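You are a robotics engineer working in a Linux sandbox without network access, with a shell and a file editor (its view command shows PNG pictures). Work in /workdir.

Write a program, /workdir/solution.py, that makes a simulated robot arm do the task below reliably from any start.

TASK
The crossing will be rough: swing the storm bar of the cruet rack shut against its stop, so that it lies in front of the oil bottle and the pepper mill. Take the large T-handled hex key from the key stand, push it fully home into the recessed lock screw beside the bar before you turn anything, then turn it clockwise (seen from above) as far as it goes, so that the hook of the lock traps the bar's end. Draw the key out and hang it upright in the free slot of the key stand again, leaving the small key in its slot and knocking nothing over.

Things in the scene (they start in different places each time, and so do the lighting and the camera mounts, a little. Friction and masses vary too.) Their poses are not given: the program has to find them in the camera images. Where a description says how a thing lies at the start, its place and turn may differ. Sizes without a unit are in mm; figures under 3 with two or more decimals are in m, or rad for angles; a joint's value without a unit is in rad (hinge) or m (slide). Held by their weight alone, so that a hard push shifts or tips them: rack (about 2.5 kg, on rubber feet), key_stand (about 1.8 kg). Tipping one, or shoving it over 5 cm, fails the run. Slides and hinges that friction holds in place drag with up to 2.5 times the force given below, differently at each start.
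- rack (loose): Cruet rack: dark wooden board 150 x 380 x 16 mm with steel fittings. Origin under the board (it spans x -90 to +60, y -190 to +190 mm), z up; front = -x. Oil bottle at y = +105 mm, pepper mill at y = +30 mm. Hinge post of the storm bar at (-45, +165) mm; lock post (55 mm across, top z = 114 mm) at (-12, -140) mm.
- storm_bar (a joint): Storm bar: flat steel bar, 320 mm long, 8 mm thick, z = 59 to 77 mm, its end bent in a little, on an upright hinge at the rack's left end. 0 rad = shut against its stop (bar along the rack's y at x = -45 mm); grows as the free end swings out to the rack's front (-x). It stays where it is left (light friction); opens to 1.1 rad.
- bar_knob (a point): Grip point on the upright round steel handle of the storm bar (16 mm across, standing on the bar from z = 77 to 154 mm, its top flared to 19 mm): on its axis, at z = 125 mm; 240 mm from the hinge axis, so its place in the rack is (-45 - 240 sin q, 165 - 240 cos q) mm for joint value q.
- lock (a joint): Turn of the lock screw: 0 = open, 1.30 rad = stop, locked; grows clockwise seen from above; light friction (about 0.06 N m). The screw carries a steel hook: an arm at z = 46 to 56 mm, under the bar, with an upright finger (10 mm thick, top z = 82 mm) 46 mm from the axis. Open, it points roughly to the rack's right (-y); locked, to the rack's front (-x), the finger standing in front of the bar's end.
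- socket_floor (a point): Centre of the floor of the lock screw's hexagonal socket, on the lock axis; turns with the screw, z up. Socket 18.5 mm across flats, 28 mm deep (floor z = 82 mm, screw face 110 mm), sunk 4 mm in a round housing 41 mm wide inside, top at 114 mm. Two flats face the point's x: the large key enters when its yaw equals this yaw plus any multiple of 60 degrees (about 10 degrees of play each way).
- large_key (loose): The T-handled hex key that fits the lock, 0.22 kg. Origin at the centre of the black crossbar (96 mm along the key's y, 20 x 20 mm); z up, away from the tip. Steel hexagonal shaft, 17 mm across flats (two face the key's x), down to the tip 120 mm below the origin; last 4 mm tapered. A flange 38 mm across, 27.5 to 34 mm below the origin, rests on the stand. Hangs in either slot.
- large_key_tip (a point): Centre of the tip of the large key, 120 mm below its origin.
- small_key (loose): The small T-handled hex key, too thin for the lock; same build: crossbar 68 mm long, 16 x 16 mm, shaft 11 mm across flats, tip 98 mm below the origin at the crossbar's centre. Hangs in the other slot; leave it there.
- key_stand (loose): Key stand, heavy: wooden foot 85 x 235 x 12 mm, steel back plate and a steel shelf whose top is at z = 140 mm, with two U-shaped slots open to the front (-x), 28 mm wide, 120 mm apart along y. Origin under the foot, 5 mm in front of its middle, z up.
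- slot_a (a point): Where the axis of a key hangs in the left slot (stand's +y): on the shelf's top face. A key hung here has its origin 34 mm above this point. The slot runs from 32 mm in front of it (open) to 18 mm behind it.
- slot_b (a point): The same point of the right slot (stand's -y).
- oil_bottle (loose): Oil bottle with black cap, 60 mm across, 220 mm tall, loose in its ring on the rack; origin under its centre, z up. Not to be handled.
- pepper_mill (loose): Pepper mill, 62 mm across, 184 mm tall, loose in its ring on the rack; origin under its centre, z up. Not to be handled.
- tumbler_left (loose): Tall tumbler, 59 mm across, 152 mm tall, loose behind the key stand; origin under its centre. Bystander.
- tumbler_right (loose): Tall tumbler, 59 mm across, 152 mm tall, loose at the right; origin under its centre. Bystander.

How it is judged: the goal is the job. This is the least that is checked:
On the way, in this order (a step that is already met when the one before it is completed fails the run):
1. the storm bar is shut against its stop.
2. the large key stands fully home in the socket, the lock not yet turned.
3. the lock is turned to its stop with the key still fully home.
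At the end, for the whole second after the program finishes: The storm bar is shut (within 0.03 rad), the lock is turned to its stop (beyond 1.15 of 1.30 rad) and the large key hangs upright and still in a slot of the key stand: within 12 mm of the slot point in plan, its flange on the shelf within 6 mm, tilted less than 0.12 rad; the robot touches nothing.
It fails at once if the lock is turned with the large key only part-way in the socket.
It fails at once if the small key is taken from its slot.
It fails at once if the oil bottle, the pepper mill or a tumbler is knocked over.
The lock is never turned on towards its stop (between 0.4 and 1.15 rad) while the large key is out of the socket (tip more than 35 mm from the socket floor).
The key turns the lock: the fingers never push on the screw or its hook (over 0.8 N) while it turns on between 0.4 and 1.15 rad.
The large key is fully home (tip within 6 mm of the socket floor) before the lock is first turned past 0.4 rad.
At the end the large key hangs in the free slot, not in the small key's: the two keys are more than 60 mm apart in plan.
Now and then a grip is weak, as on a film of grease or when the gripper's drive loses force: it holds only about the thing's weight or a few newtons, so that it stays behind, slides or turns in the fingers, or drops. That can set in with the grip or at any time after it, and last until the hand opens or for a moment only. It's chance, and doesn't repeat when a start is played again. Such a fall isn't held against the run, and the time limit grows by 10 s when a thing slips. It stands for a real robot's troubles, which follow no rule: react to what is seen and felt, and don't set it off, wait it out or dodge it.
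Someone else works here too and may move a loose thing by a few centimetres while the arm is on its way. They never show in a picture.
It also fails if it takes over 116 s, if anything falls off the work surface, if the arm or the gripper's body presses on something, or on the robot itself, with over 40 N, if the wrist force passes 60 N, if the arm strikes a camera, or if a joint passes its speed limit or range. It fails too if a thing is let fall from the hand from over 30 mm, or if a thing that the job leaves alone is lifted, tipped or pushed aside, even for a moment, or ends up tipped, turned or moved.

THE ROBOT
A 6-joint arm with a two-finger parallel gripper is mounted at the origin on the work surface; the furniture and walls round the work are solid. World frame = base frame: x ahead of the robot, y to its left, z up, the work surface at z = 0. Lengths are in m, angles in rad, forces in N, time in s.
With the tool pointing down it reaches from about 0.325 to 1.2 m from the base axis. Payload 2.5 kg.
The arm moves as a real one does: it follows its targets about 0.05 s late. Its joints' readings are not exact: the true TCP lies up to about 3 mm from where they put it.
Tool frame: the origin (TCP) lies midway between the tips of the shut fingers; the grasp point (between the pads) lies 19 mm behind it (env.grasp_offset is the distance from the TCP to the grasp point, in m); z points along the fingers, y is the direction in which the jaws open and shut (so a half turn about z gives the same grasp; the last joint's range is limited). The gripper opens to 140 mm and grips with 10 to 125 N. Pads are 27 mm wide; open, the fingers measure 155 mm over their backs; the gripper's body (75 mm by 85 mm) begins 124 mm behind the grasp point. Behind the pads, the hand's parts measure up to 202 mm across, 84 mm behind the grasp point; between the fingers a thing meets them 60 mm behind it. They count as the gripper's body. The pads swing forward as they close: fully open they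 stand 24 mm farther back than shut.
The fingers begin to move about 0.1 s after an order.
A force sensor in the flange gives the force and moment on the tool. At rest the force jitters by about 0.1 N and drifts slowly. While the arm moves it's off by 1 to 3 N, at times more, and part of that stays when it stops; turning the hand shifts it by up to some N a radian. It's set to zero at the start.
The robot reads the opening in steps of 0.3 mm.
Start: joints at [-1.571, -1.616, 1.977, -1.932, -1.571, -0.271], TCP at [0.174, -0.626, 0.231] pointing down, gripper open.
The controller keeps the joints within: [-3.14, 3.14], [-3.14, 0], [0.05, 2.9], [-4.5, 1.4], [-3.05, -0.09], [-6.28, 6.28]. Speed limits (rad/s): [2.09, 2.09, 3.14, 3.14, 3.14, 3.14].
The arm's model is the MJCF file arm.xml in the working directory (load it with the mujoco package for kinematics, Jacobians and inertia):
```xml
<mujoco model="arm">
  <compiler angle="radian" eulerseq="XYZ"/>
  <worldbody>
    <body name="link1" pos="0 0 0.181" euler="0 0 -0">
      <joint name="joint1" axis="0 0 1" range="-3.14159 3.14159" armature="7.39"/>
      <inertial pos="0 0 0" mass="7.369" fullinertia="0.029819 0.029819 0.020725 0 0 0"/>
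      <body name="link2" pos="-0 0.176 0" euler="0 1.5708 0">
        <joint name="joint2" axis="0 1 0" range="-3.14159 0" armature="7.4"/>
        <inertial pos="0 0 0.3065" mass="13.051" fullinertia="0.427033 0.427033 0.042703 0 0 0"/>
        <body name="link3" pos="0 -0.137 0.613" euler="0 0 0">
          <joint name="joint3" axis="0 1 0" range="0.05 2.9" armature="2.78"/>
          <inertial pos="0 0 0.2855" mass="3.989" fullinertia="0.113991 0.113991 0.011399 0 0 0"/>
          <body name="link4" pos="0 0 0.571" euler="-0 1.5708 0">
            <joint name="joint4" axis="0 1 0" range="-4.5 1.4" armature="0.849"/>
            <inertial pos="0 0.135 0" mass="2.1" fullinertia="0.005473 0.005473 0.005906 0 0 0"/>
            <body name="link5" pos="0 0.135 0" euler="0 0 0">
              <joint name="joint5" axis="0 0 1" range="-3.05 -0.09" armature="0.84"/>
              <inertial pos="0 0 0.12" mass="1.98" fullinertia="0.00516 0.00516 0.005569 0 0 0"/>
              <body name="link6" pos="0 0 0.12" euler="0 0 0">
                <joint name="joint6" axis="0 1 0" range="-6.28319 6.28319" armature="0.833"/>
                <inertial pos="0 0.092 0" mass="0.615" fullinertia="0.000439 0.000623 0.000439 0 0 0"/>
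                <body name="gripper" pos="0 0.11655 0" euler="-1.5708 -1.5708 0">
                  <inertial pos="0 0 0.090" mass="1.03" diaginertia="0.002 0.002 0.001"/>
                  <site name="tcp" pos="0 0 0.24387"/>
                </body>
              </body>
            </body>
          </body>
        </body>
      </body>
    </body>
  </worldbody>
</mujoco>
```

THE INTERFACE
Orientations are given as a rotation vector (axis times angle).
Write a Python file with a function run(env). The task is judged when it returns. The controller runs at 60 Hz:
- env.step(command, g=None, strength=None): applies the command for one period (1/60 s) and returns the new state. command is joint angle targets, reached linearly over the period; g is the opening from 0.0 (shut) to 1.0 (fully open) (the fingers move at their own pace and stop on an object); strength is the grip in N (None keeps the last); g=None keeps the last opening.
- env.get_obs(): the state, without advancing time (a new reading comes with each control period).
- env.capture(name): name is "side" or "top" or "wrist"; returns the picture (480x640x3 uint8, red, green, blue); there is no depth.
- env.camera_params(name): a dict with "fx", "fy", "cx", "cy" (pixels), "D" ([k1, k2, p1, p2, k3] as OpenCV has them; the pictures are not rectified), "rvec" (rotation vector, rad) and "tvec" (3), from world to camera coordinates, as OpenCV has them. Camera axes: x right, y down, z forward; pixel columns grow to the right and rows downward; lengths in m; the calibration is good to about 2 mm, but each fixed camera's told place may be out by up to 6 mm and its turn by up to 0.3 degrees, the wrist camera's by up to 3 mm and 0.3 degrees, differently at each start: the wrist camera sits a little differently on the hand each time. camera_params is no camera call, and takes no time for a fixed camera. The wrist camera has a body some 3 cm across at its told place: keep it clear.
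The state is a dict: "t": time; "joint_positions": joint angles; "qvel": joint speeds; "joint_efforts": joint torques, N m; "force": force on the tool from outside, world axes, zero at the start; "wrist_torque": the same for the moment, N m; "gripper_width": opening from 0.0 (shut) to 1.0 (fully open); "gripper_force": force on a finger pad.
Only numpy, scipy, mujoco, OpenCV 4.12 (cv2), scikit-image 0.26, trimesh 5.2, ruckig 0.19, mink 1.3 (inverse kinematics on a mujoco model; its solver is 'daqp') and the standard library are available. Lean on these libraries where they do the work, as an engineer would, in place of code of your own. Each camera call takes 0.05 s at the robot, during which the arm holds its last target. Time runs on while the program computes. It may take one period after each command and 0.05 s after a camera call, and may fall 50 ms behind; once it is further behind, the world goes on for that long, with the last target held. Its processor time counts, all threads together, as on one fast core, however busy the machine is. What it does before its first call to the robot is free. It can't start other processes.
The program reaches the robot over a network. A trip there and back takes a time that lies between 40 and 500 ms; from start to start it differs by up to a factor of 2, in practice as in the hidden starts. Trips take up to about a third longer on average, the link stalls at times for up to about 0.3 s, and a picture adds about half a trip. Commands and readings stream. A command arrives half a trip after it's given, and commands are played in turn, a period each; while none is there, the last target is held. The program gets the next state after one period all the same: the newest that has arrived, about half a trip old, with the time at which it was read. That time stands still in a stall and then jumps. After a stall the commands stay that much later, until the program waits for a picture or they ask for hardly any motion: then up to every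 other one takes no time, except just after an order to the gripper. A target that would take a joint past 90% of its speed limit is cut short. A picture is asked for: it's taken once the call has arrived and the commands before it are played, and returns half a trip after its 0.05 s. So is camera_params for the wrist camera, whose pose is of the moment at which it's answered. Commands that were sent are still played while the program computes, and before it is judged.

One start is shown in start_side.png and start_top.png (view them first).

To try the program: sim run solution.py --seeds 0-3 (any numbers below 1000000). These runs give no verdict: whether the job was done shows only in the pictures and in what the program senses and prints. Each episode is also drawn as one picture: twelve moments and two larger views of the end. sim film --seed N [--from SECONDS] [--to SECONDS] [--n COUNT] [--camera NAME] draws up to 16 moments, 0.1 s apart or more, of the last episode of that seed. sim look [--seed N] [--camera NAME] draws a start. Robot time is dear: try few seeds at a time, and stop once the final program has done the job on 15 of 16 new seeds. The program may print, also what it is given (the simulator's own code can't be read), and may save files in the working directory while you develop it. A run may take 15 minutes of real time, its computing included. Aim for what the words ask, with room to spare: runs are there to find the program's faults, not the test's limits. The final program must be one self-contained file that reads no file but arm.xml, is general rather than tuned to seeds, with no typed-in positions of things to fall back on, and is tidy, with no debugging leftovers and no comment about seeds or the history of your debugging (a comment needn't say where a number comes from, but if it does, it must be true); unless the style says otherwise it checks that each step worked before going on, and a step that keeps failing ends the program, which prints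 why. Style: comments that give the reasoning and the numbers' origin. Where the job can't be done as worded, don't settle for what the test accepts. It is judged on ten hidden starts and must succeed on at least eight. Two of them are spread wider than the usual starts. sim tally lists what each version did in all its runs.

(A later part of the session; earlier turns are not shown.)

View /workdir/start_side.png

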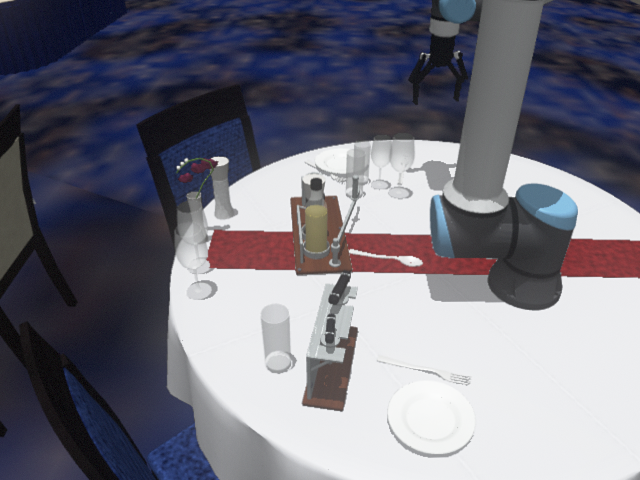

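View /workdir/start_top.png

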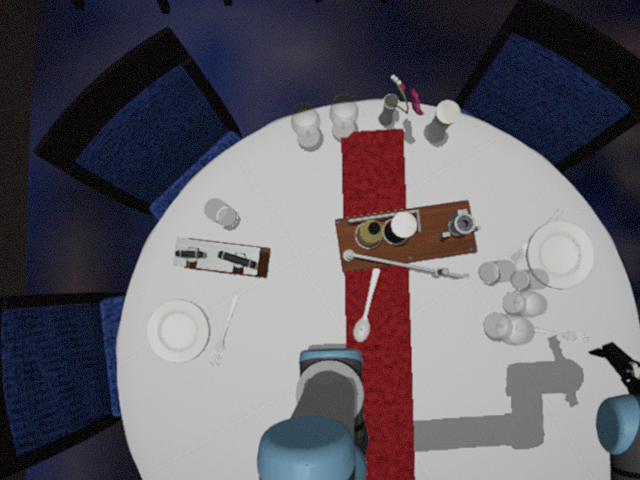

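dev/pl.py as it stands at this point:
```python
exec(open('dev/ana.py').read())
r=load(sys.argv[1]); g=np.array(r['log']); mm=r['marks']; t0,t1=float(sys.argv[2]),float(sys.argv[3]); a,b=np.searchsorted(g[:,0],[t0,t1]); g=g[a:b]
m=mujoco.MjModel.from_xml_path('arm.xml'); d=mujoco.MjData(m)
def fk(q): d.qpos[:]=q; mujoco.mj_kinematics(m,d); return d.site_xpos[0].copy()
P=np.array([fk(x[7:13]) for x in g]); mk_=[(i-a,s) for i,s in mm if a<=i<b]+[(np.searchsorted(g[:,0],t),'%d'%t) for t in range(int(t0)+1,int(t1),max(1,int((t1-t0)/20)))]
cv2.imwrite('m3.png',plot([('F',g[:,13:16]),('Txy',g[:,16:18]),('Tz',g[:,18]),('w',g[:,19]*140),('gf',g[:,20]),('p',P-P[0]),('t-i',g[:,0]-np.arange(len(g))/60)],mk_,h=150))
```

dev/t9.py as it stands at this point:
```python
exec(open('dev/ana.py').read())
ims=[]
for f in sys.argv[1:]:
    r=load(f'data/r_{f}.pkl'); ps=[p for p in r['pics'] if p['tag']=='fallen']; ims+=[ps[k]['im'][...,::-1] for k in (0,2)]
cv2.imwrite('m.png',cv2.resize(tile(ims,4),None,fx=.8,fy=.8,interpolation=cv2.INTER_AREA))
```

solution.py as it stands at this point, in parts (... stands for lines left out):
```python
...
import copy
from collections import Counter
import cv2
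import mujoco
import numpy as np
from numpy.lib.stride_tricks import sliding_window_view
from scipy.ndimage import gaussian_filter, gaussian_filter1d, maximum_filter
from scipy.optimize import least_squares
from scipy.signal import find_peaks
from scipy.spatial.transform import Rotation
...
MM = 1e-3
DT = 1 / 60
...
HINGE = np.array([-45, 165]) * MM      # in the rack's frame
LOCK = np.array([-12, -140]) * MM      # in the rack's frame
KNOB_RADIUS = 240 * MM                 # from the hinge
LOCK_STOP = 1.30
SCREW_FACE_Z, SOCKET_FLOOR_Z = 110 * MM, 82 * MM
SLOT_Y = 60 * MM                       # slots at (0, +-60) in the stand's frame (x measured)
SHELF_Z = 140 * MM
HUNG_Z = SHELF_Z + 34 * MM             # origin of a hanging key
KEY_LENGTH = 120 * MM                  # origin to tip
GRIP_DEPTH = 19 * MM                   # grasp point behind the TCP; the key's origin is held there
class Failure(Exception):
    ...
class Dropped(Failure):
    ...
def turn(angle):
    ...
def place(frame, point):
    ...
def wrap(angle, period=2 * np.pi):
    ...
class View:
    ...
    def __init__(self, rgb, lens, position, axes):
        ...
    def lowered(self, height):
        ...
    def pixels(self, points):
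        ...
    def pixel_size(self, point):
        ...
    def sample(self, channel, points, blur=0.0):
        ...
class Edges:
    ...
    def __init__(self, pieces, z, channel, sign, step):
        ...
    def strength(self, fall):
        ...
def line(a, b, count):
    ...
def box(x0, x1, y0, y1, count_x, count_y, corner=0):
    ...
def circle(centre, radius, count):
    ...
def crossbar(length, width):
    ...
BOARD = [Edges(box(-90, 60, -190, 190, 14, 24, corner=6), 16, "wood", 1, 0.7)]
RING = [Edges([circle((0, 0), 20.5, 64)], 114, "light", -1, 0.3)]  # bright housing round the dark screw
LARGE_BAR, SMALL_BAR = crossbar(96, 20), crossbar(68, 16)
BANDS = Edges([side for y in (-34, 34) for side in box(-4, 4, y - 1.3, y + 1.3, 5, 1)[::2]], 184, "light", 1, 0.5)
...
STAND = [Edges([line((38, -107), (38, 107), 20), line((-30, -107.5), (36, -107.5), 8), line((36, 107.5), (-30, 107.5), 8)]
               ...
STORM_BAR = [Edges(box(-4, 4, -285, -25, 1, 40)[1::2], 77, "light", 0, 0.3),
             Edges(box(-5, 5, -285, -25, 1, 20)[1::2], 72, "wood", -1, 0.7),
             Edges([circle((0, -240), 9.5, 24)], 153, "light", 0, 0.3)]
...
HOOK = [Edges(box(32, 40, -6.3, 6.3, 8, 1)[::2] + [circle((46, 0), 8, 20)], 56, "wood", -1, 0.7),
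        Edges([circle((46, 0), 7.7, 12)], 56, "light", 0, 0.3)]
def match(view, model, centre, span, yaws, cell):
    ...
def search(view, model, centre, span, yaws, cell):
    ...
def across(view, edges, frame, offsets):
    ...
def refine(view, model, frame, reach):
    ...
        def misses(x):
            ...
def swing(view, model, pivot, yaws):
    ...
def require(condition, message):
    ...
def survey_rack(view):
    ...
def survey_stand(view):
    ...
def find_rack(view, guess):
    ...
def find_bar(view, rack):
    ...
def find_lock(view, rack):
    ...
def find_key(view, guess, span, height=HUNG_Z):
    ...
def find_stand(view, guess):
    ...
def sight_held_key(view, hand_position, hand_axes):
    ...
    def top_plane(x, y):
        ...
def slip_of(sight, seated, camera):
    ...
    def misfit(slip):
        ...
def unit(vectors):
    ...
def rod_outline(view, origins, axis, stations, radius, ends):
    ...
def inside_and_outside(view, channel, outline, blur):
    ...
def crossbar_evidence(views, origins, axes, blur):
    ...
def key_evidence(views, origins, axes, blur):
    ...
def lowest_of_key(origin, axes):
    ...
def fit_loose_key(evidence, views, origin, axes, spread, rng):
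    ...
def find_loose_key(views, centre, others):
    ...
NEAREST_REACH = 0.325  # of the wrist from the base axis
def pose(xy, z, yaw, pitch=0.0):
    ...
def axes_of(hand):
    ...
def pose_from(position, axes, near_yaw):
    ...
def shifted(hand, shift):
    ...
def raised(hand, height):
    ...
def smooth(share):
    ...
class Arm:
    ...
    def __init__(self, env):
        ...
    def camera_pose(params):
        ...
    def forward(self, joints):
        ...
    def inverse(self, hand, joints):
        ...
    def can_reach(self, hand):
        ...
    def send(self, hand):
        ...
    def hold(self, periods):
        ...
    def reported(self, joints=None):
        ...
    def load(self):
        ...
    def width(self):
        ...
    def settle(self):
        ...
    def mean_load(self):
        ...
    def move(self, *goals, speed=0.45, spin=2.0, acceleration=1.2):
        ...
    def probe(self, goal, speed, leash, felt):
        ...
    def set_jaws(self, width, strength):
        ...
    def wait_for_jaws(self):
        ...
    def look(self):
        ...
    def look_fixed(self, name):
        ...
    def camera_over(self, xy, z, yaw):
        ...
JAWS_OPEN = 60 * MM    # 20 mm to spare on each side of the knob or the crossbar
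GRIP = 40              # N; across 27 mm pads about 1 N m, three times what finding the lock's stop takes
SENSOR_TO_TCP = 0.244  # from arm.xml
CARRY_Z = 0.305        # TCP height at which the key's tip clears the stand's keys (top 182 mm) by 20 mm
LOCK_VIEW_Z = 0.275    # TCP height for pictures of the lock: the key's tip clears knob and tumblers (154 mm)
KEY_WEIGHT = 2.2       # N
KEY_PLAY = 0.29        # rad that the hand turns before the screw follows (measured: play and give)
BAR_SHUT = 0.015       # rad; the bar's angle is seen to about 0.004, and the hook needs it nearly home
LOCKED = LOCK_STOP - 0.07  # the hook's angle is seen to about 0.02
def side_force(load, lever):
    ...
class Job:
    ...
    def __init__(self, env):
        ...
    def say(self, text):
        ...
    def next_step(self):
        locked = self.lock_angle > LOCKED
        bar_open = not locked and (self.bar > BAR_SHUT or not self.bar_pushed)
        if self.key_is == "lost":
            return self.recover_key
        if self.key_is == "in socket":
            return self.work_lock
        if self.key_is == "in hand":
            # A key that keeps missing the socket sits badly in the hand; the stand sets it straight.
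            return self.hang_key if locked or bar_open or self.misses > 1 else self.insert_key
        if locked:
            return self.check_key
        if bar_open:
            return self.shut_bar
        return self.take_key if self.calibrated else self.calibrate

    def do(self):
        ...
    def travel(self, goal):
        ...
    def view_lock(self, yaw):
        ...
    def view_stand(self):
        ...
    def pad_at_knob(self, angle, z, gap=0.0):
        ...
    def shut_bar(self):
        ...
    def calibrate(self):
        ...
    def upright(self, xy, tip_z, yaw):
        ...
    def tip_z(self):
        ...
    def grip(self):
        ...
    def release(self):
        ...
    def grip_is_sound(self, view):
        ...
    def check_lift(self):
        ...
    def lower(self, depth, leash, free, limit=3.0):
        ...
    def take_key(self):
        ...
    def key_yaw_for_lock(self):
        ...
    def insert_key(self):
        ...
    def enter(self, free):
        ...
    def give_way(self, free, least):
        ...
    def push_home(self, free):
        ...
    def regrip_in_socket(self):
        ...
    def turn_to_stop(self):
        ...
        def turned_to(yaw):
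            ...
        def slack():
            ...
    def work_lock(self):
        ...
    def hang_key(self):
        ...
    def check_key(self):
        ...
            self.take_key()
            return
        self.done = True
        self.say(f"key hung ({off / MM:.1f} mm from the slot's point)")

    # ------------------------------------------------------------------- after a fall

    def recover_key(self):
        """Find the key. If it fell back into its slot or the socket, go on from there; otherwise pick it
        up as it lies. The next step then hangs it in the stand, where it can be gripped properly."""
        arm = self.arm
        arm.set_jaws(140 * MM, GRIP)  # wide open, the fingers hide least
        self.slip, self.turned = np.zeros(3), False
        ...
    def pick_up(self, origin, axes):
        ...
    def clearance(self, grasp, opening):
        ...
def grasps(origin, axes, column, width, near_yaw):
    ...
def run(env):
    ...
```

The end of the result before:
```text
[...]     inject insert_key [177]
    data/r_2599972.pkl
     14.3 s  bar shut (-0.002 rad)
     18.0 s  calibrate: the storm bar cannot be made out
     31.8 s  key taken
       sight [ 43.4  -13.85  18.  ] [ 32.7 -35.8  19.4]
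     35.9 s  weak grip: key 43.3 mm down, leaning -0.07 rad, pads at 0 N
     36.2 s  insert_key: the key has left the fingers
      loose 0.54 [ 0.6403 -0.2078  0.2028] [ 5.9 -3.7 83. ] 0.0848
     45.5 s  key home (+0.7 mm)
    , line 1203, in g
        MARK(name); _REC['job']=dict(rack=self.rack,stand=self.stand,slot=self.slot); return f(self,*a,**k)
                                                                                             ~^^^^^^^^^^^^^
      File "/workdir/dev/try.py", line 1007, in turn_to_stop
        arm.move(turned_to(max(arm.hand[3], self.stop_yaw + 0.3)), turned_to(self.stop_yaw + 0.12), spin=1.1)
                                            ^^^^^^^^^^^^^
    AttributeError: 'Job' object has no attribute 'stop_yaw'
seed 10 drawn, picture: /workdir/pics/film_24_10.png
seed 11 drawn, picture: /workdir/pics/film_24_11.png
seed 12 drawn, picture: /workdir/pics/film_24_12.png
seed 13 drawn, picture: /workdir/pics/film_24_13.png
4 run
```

```bash
cd /workdir; cat > dev/t11.py <<'E'
exec(open('dev/ana.py').read())
ims=[]
for f in sys.argv[1:]:
    r=load(f'data/r_{f}.pkl'); ps=[p for p in r['pics'] if p['tag']=='recover_key'][:3]; ims+=[p['im'][...,::-1] for p in ps]; print(r['job'])
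    print([(s,round(r['log'][min(i,len(r['log'])-1)][0],1)) for i,s in r['marks']])
cv2.imwrite('m.png',tile(ims,3))
E
python dev/t11.py 2600015 2599970 2599995; python dev/pl.py data/r_2600015.pkl 43 80
```

View /workdir/m.png

View /workdir/m3.png

```bash
cd /workdir; sim film --seed 10 --from 45 --to 73 --n 16 --camera side
```

```text
{'rack': array([ 0.6169, -0.1008, -0.1491]), 'stand': array([0.5143, 0.248 , 0.2516]), 'slot': np.float64(0.06)}
[('shut_bar', np.float64(0.7)), ('calibrate', np.float64(12.4)), ('take_key', np.float64(16.3)), ('check_lift', np.float64(24.6)), ('insert_key', np.float64(26.0)), ('recover_key', np.float64(27.6)), ('pick_up', np.float64(33.3)), ('recover_key', np.float64(33.3)), ('pick_up', np.float64(39.1)), ('recover_key', np.float64(39.1)), ('pick_up', np.float64(44.8)), ('hang_key', np.float64(52.4)), ('take_key', np.float64(68.7)), ('check_lift', np.float64(77.8)), ('insert_key', np.float64(79.2)), ('enter', np.float64(84.2)), ('push_home', np.float64(86.0)), ('work_lock', np.float64(89.6)), ('turn_to_stop', np.float64(89.6)), ('check_lift', np.float64(95.8)), ('hang_key', np.float64(98.9)), ('check_key', np.float64(109.8))]
{'rack': array([ 0.6206, -0.0881, -0.2007]), 'stand': array([0.5513, 0.351 , 0.1612]), 'slot': np.float64(0.06)}
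[('shut_bar', np.float64(0.5)), ('calibrate', np.float64(13.0)), ('take_key', np.float64(16.7)), ('check_lift', np.float64(24.6)), ('insert_key', np.float64(25.8)), ('recover_key', np.float64(27.3)), ('pick_up', np.float64(32.2)), ('recover_key', np.float64(32.2)), ('pick_up', np.float64(37.5)), ('recover_key', np.float64(37.5)), ('pick_up', np.float64(42.8)), ('recover_key', np.float64(42.8)), ('pick_up', np.float64(47.1))]
{'rack': array([ 0.6205, -0.1135, -0.1402]), 'stand': array([ 0.4567,  0.2549, -0.0411]), 'slot': np.float64(0.06)}
[('shut_bar', np.float64(0.7)), ('calibrate', np.float64(13.8)), ('take_key', np.float64(17.7)), ('check_lift', np.float64(26.2)), ('insert_key', np.float64(27.5)), ('enter', np.float64(32.6)), ('push_home', np.float64(34.3)), ('work_lock', np.float64(37.6)), ('turn_to_stop', np.float64(37.6)), ('check_lift', np.float64(43.6)), ('hang_key', np.float64(46.6)), ('hang_key', np.float64(49.3)), ('recover_key', np.float64(49.3)), ('recover_key', np.float64(55.3)), ('recover_key', np.float64(60.5)), ('recover_key', np.float64(65.8))]
```

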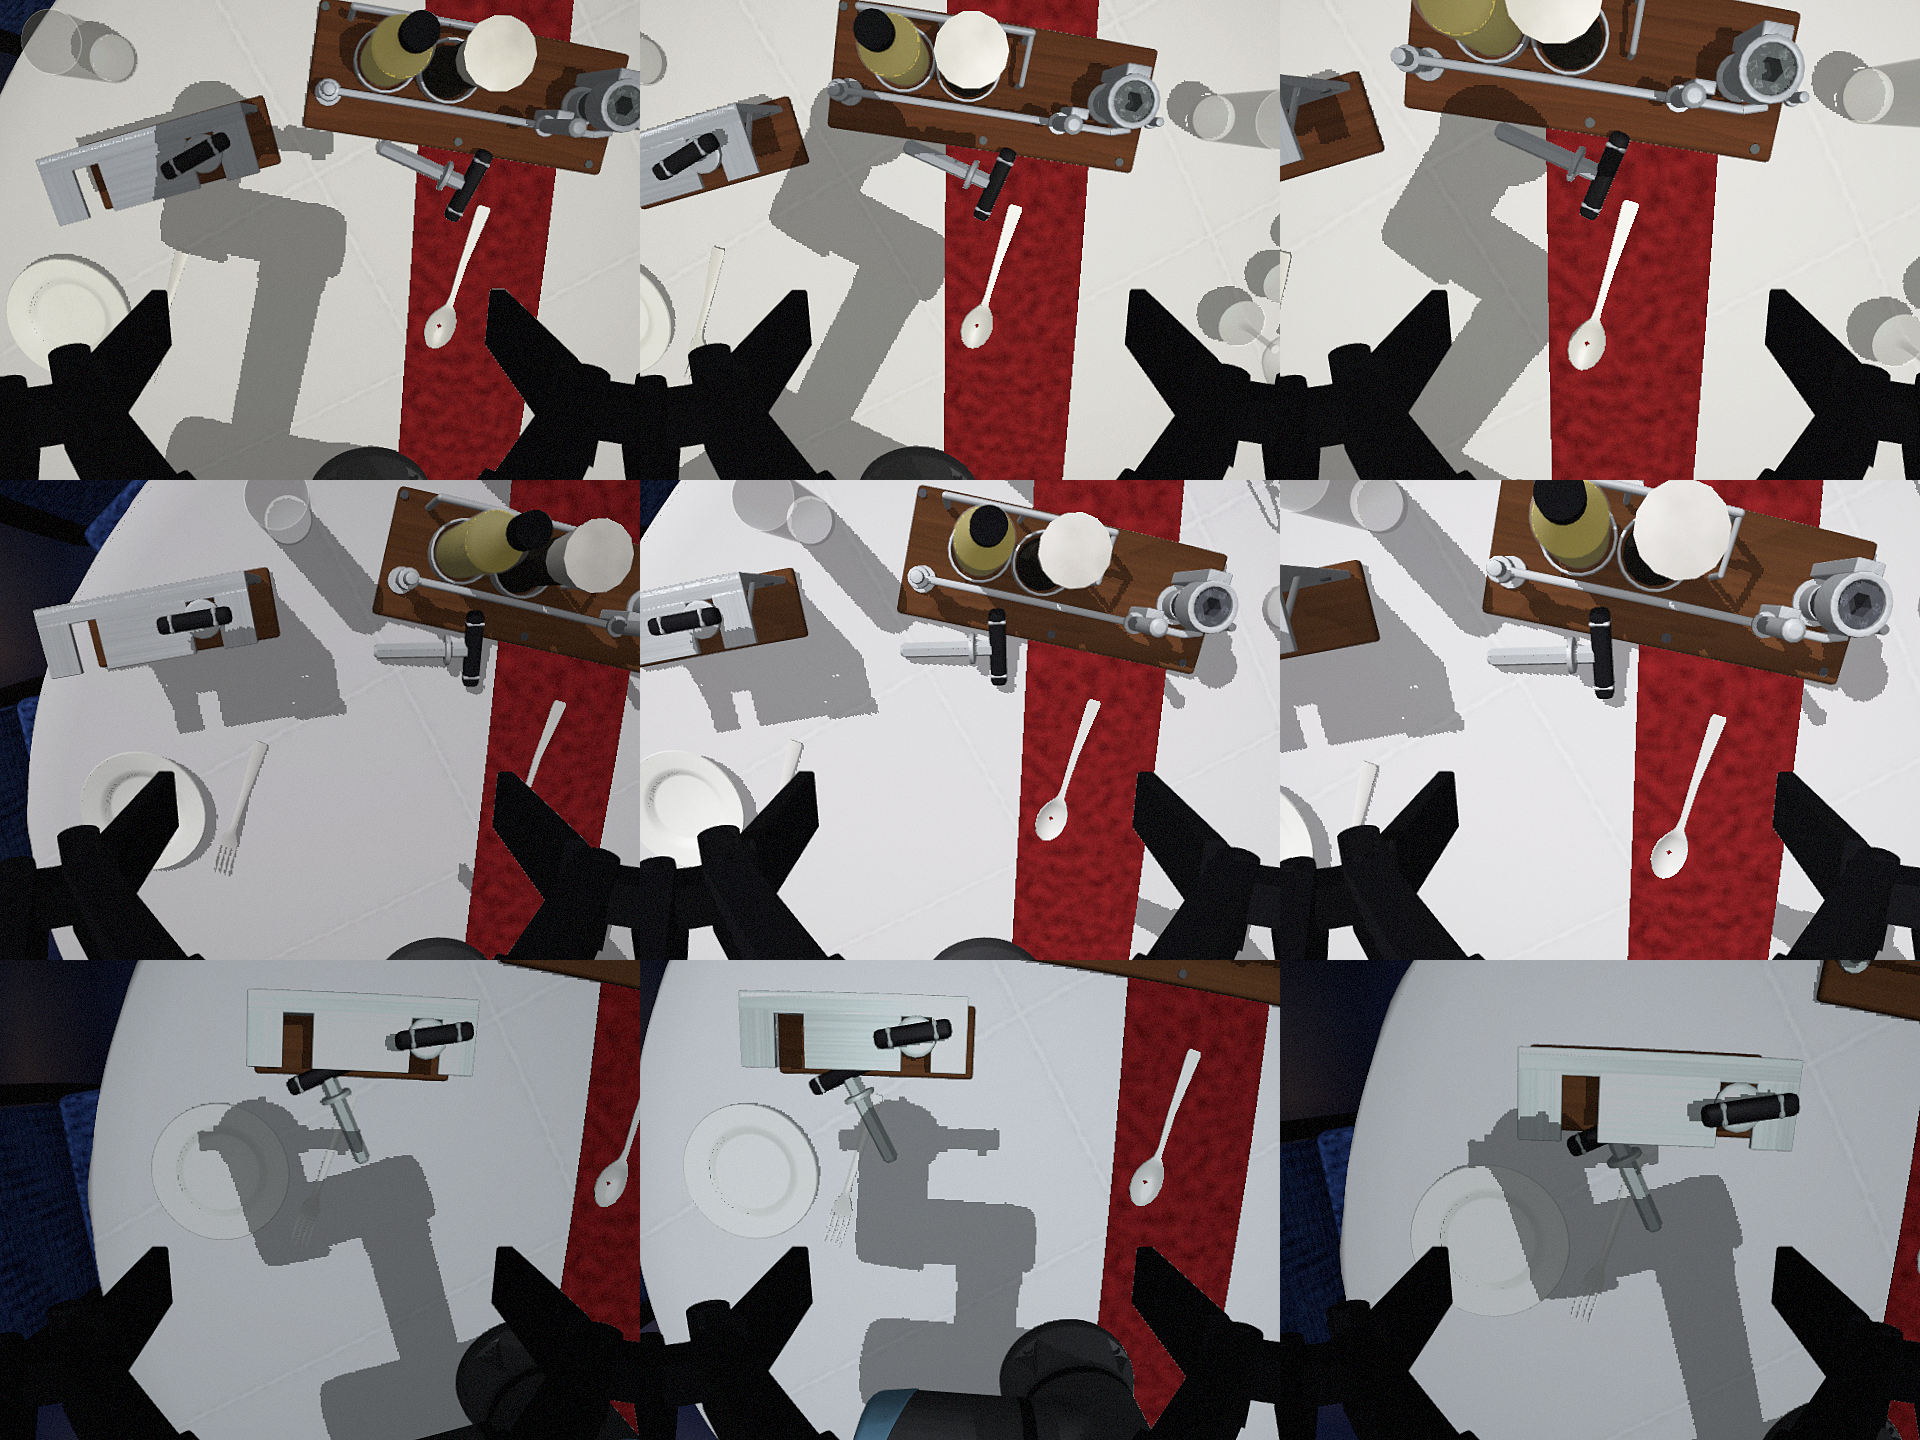

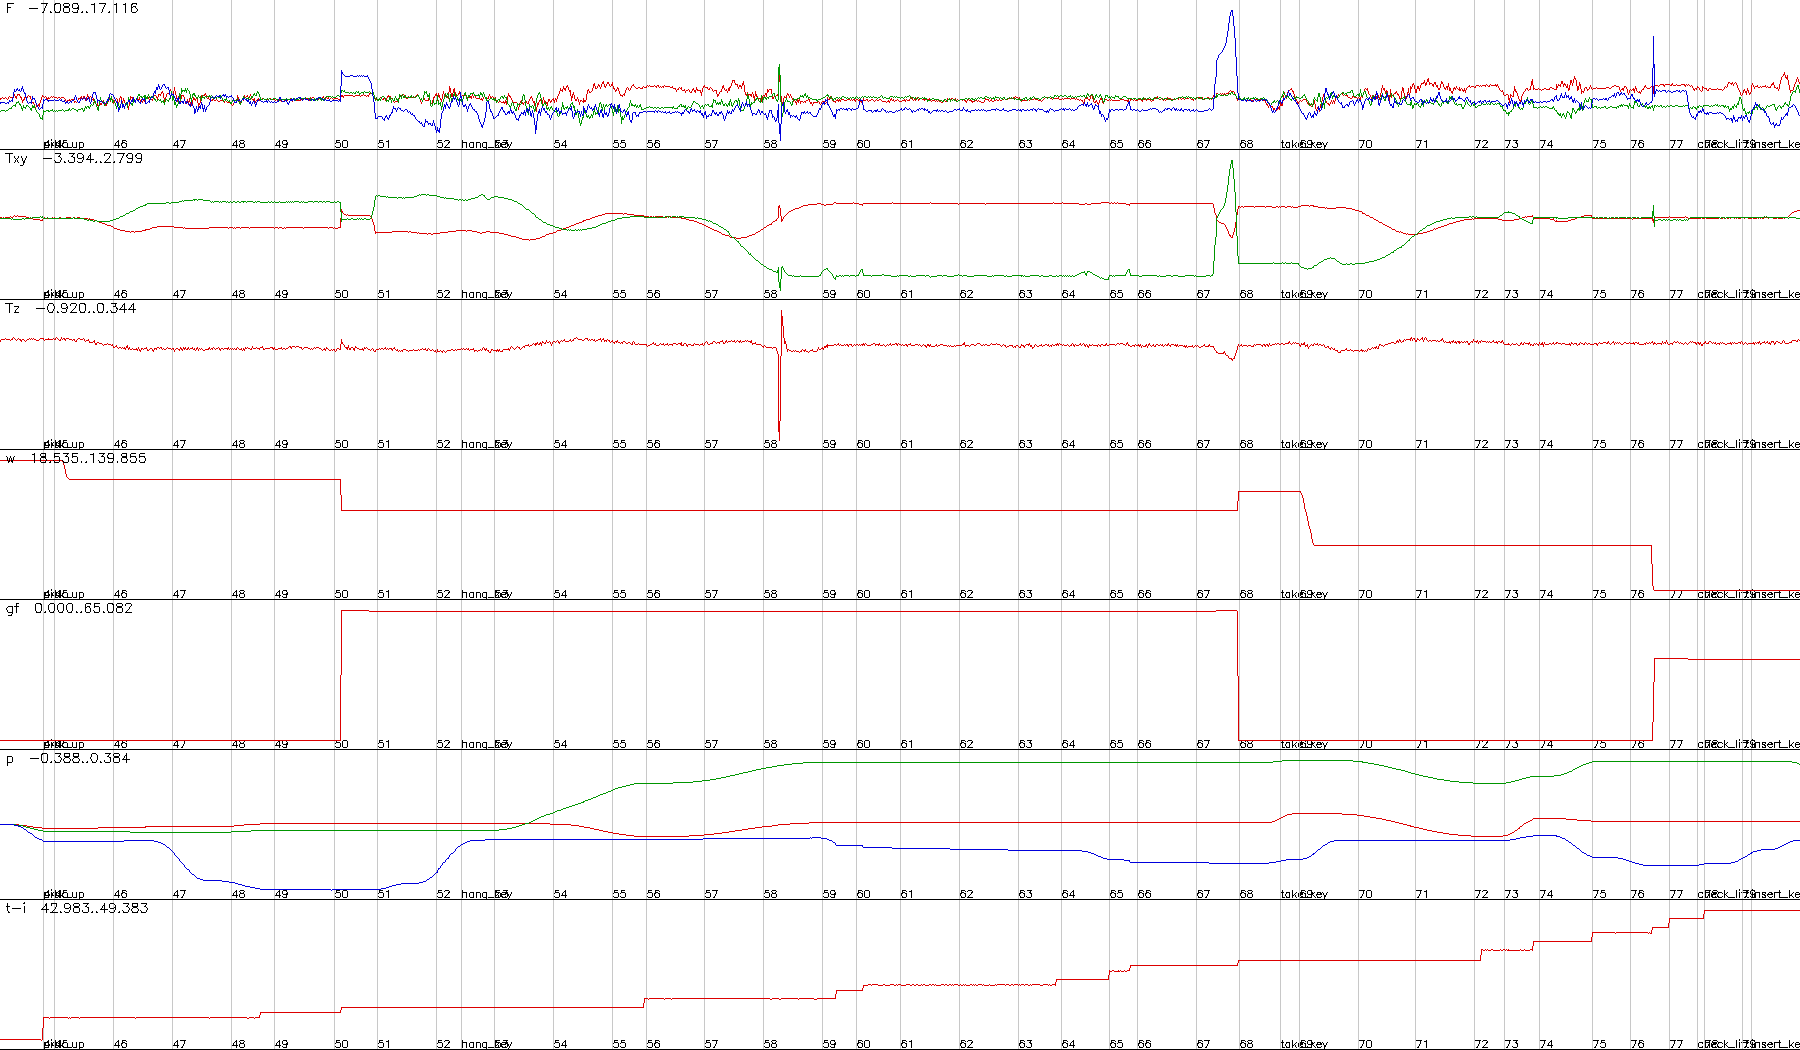

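```text
picture: /workdir/pics/part_1_10.png
```

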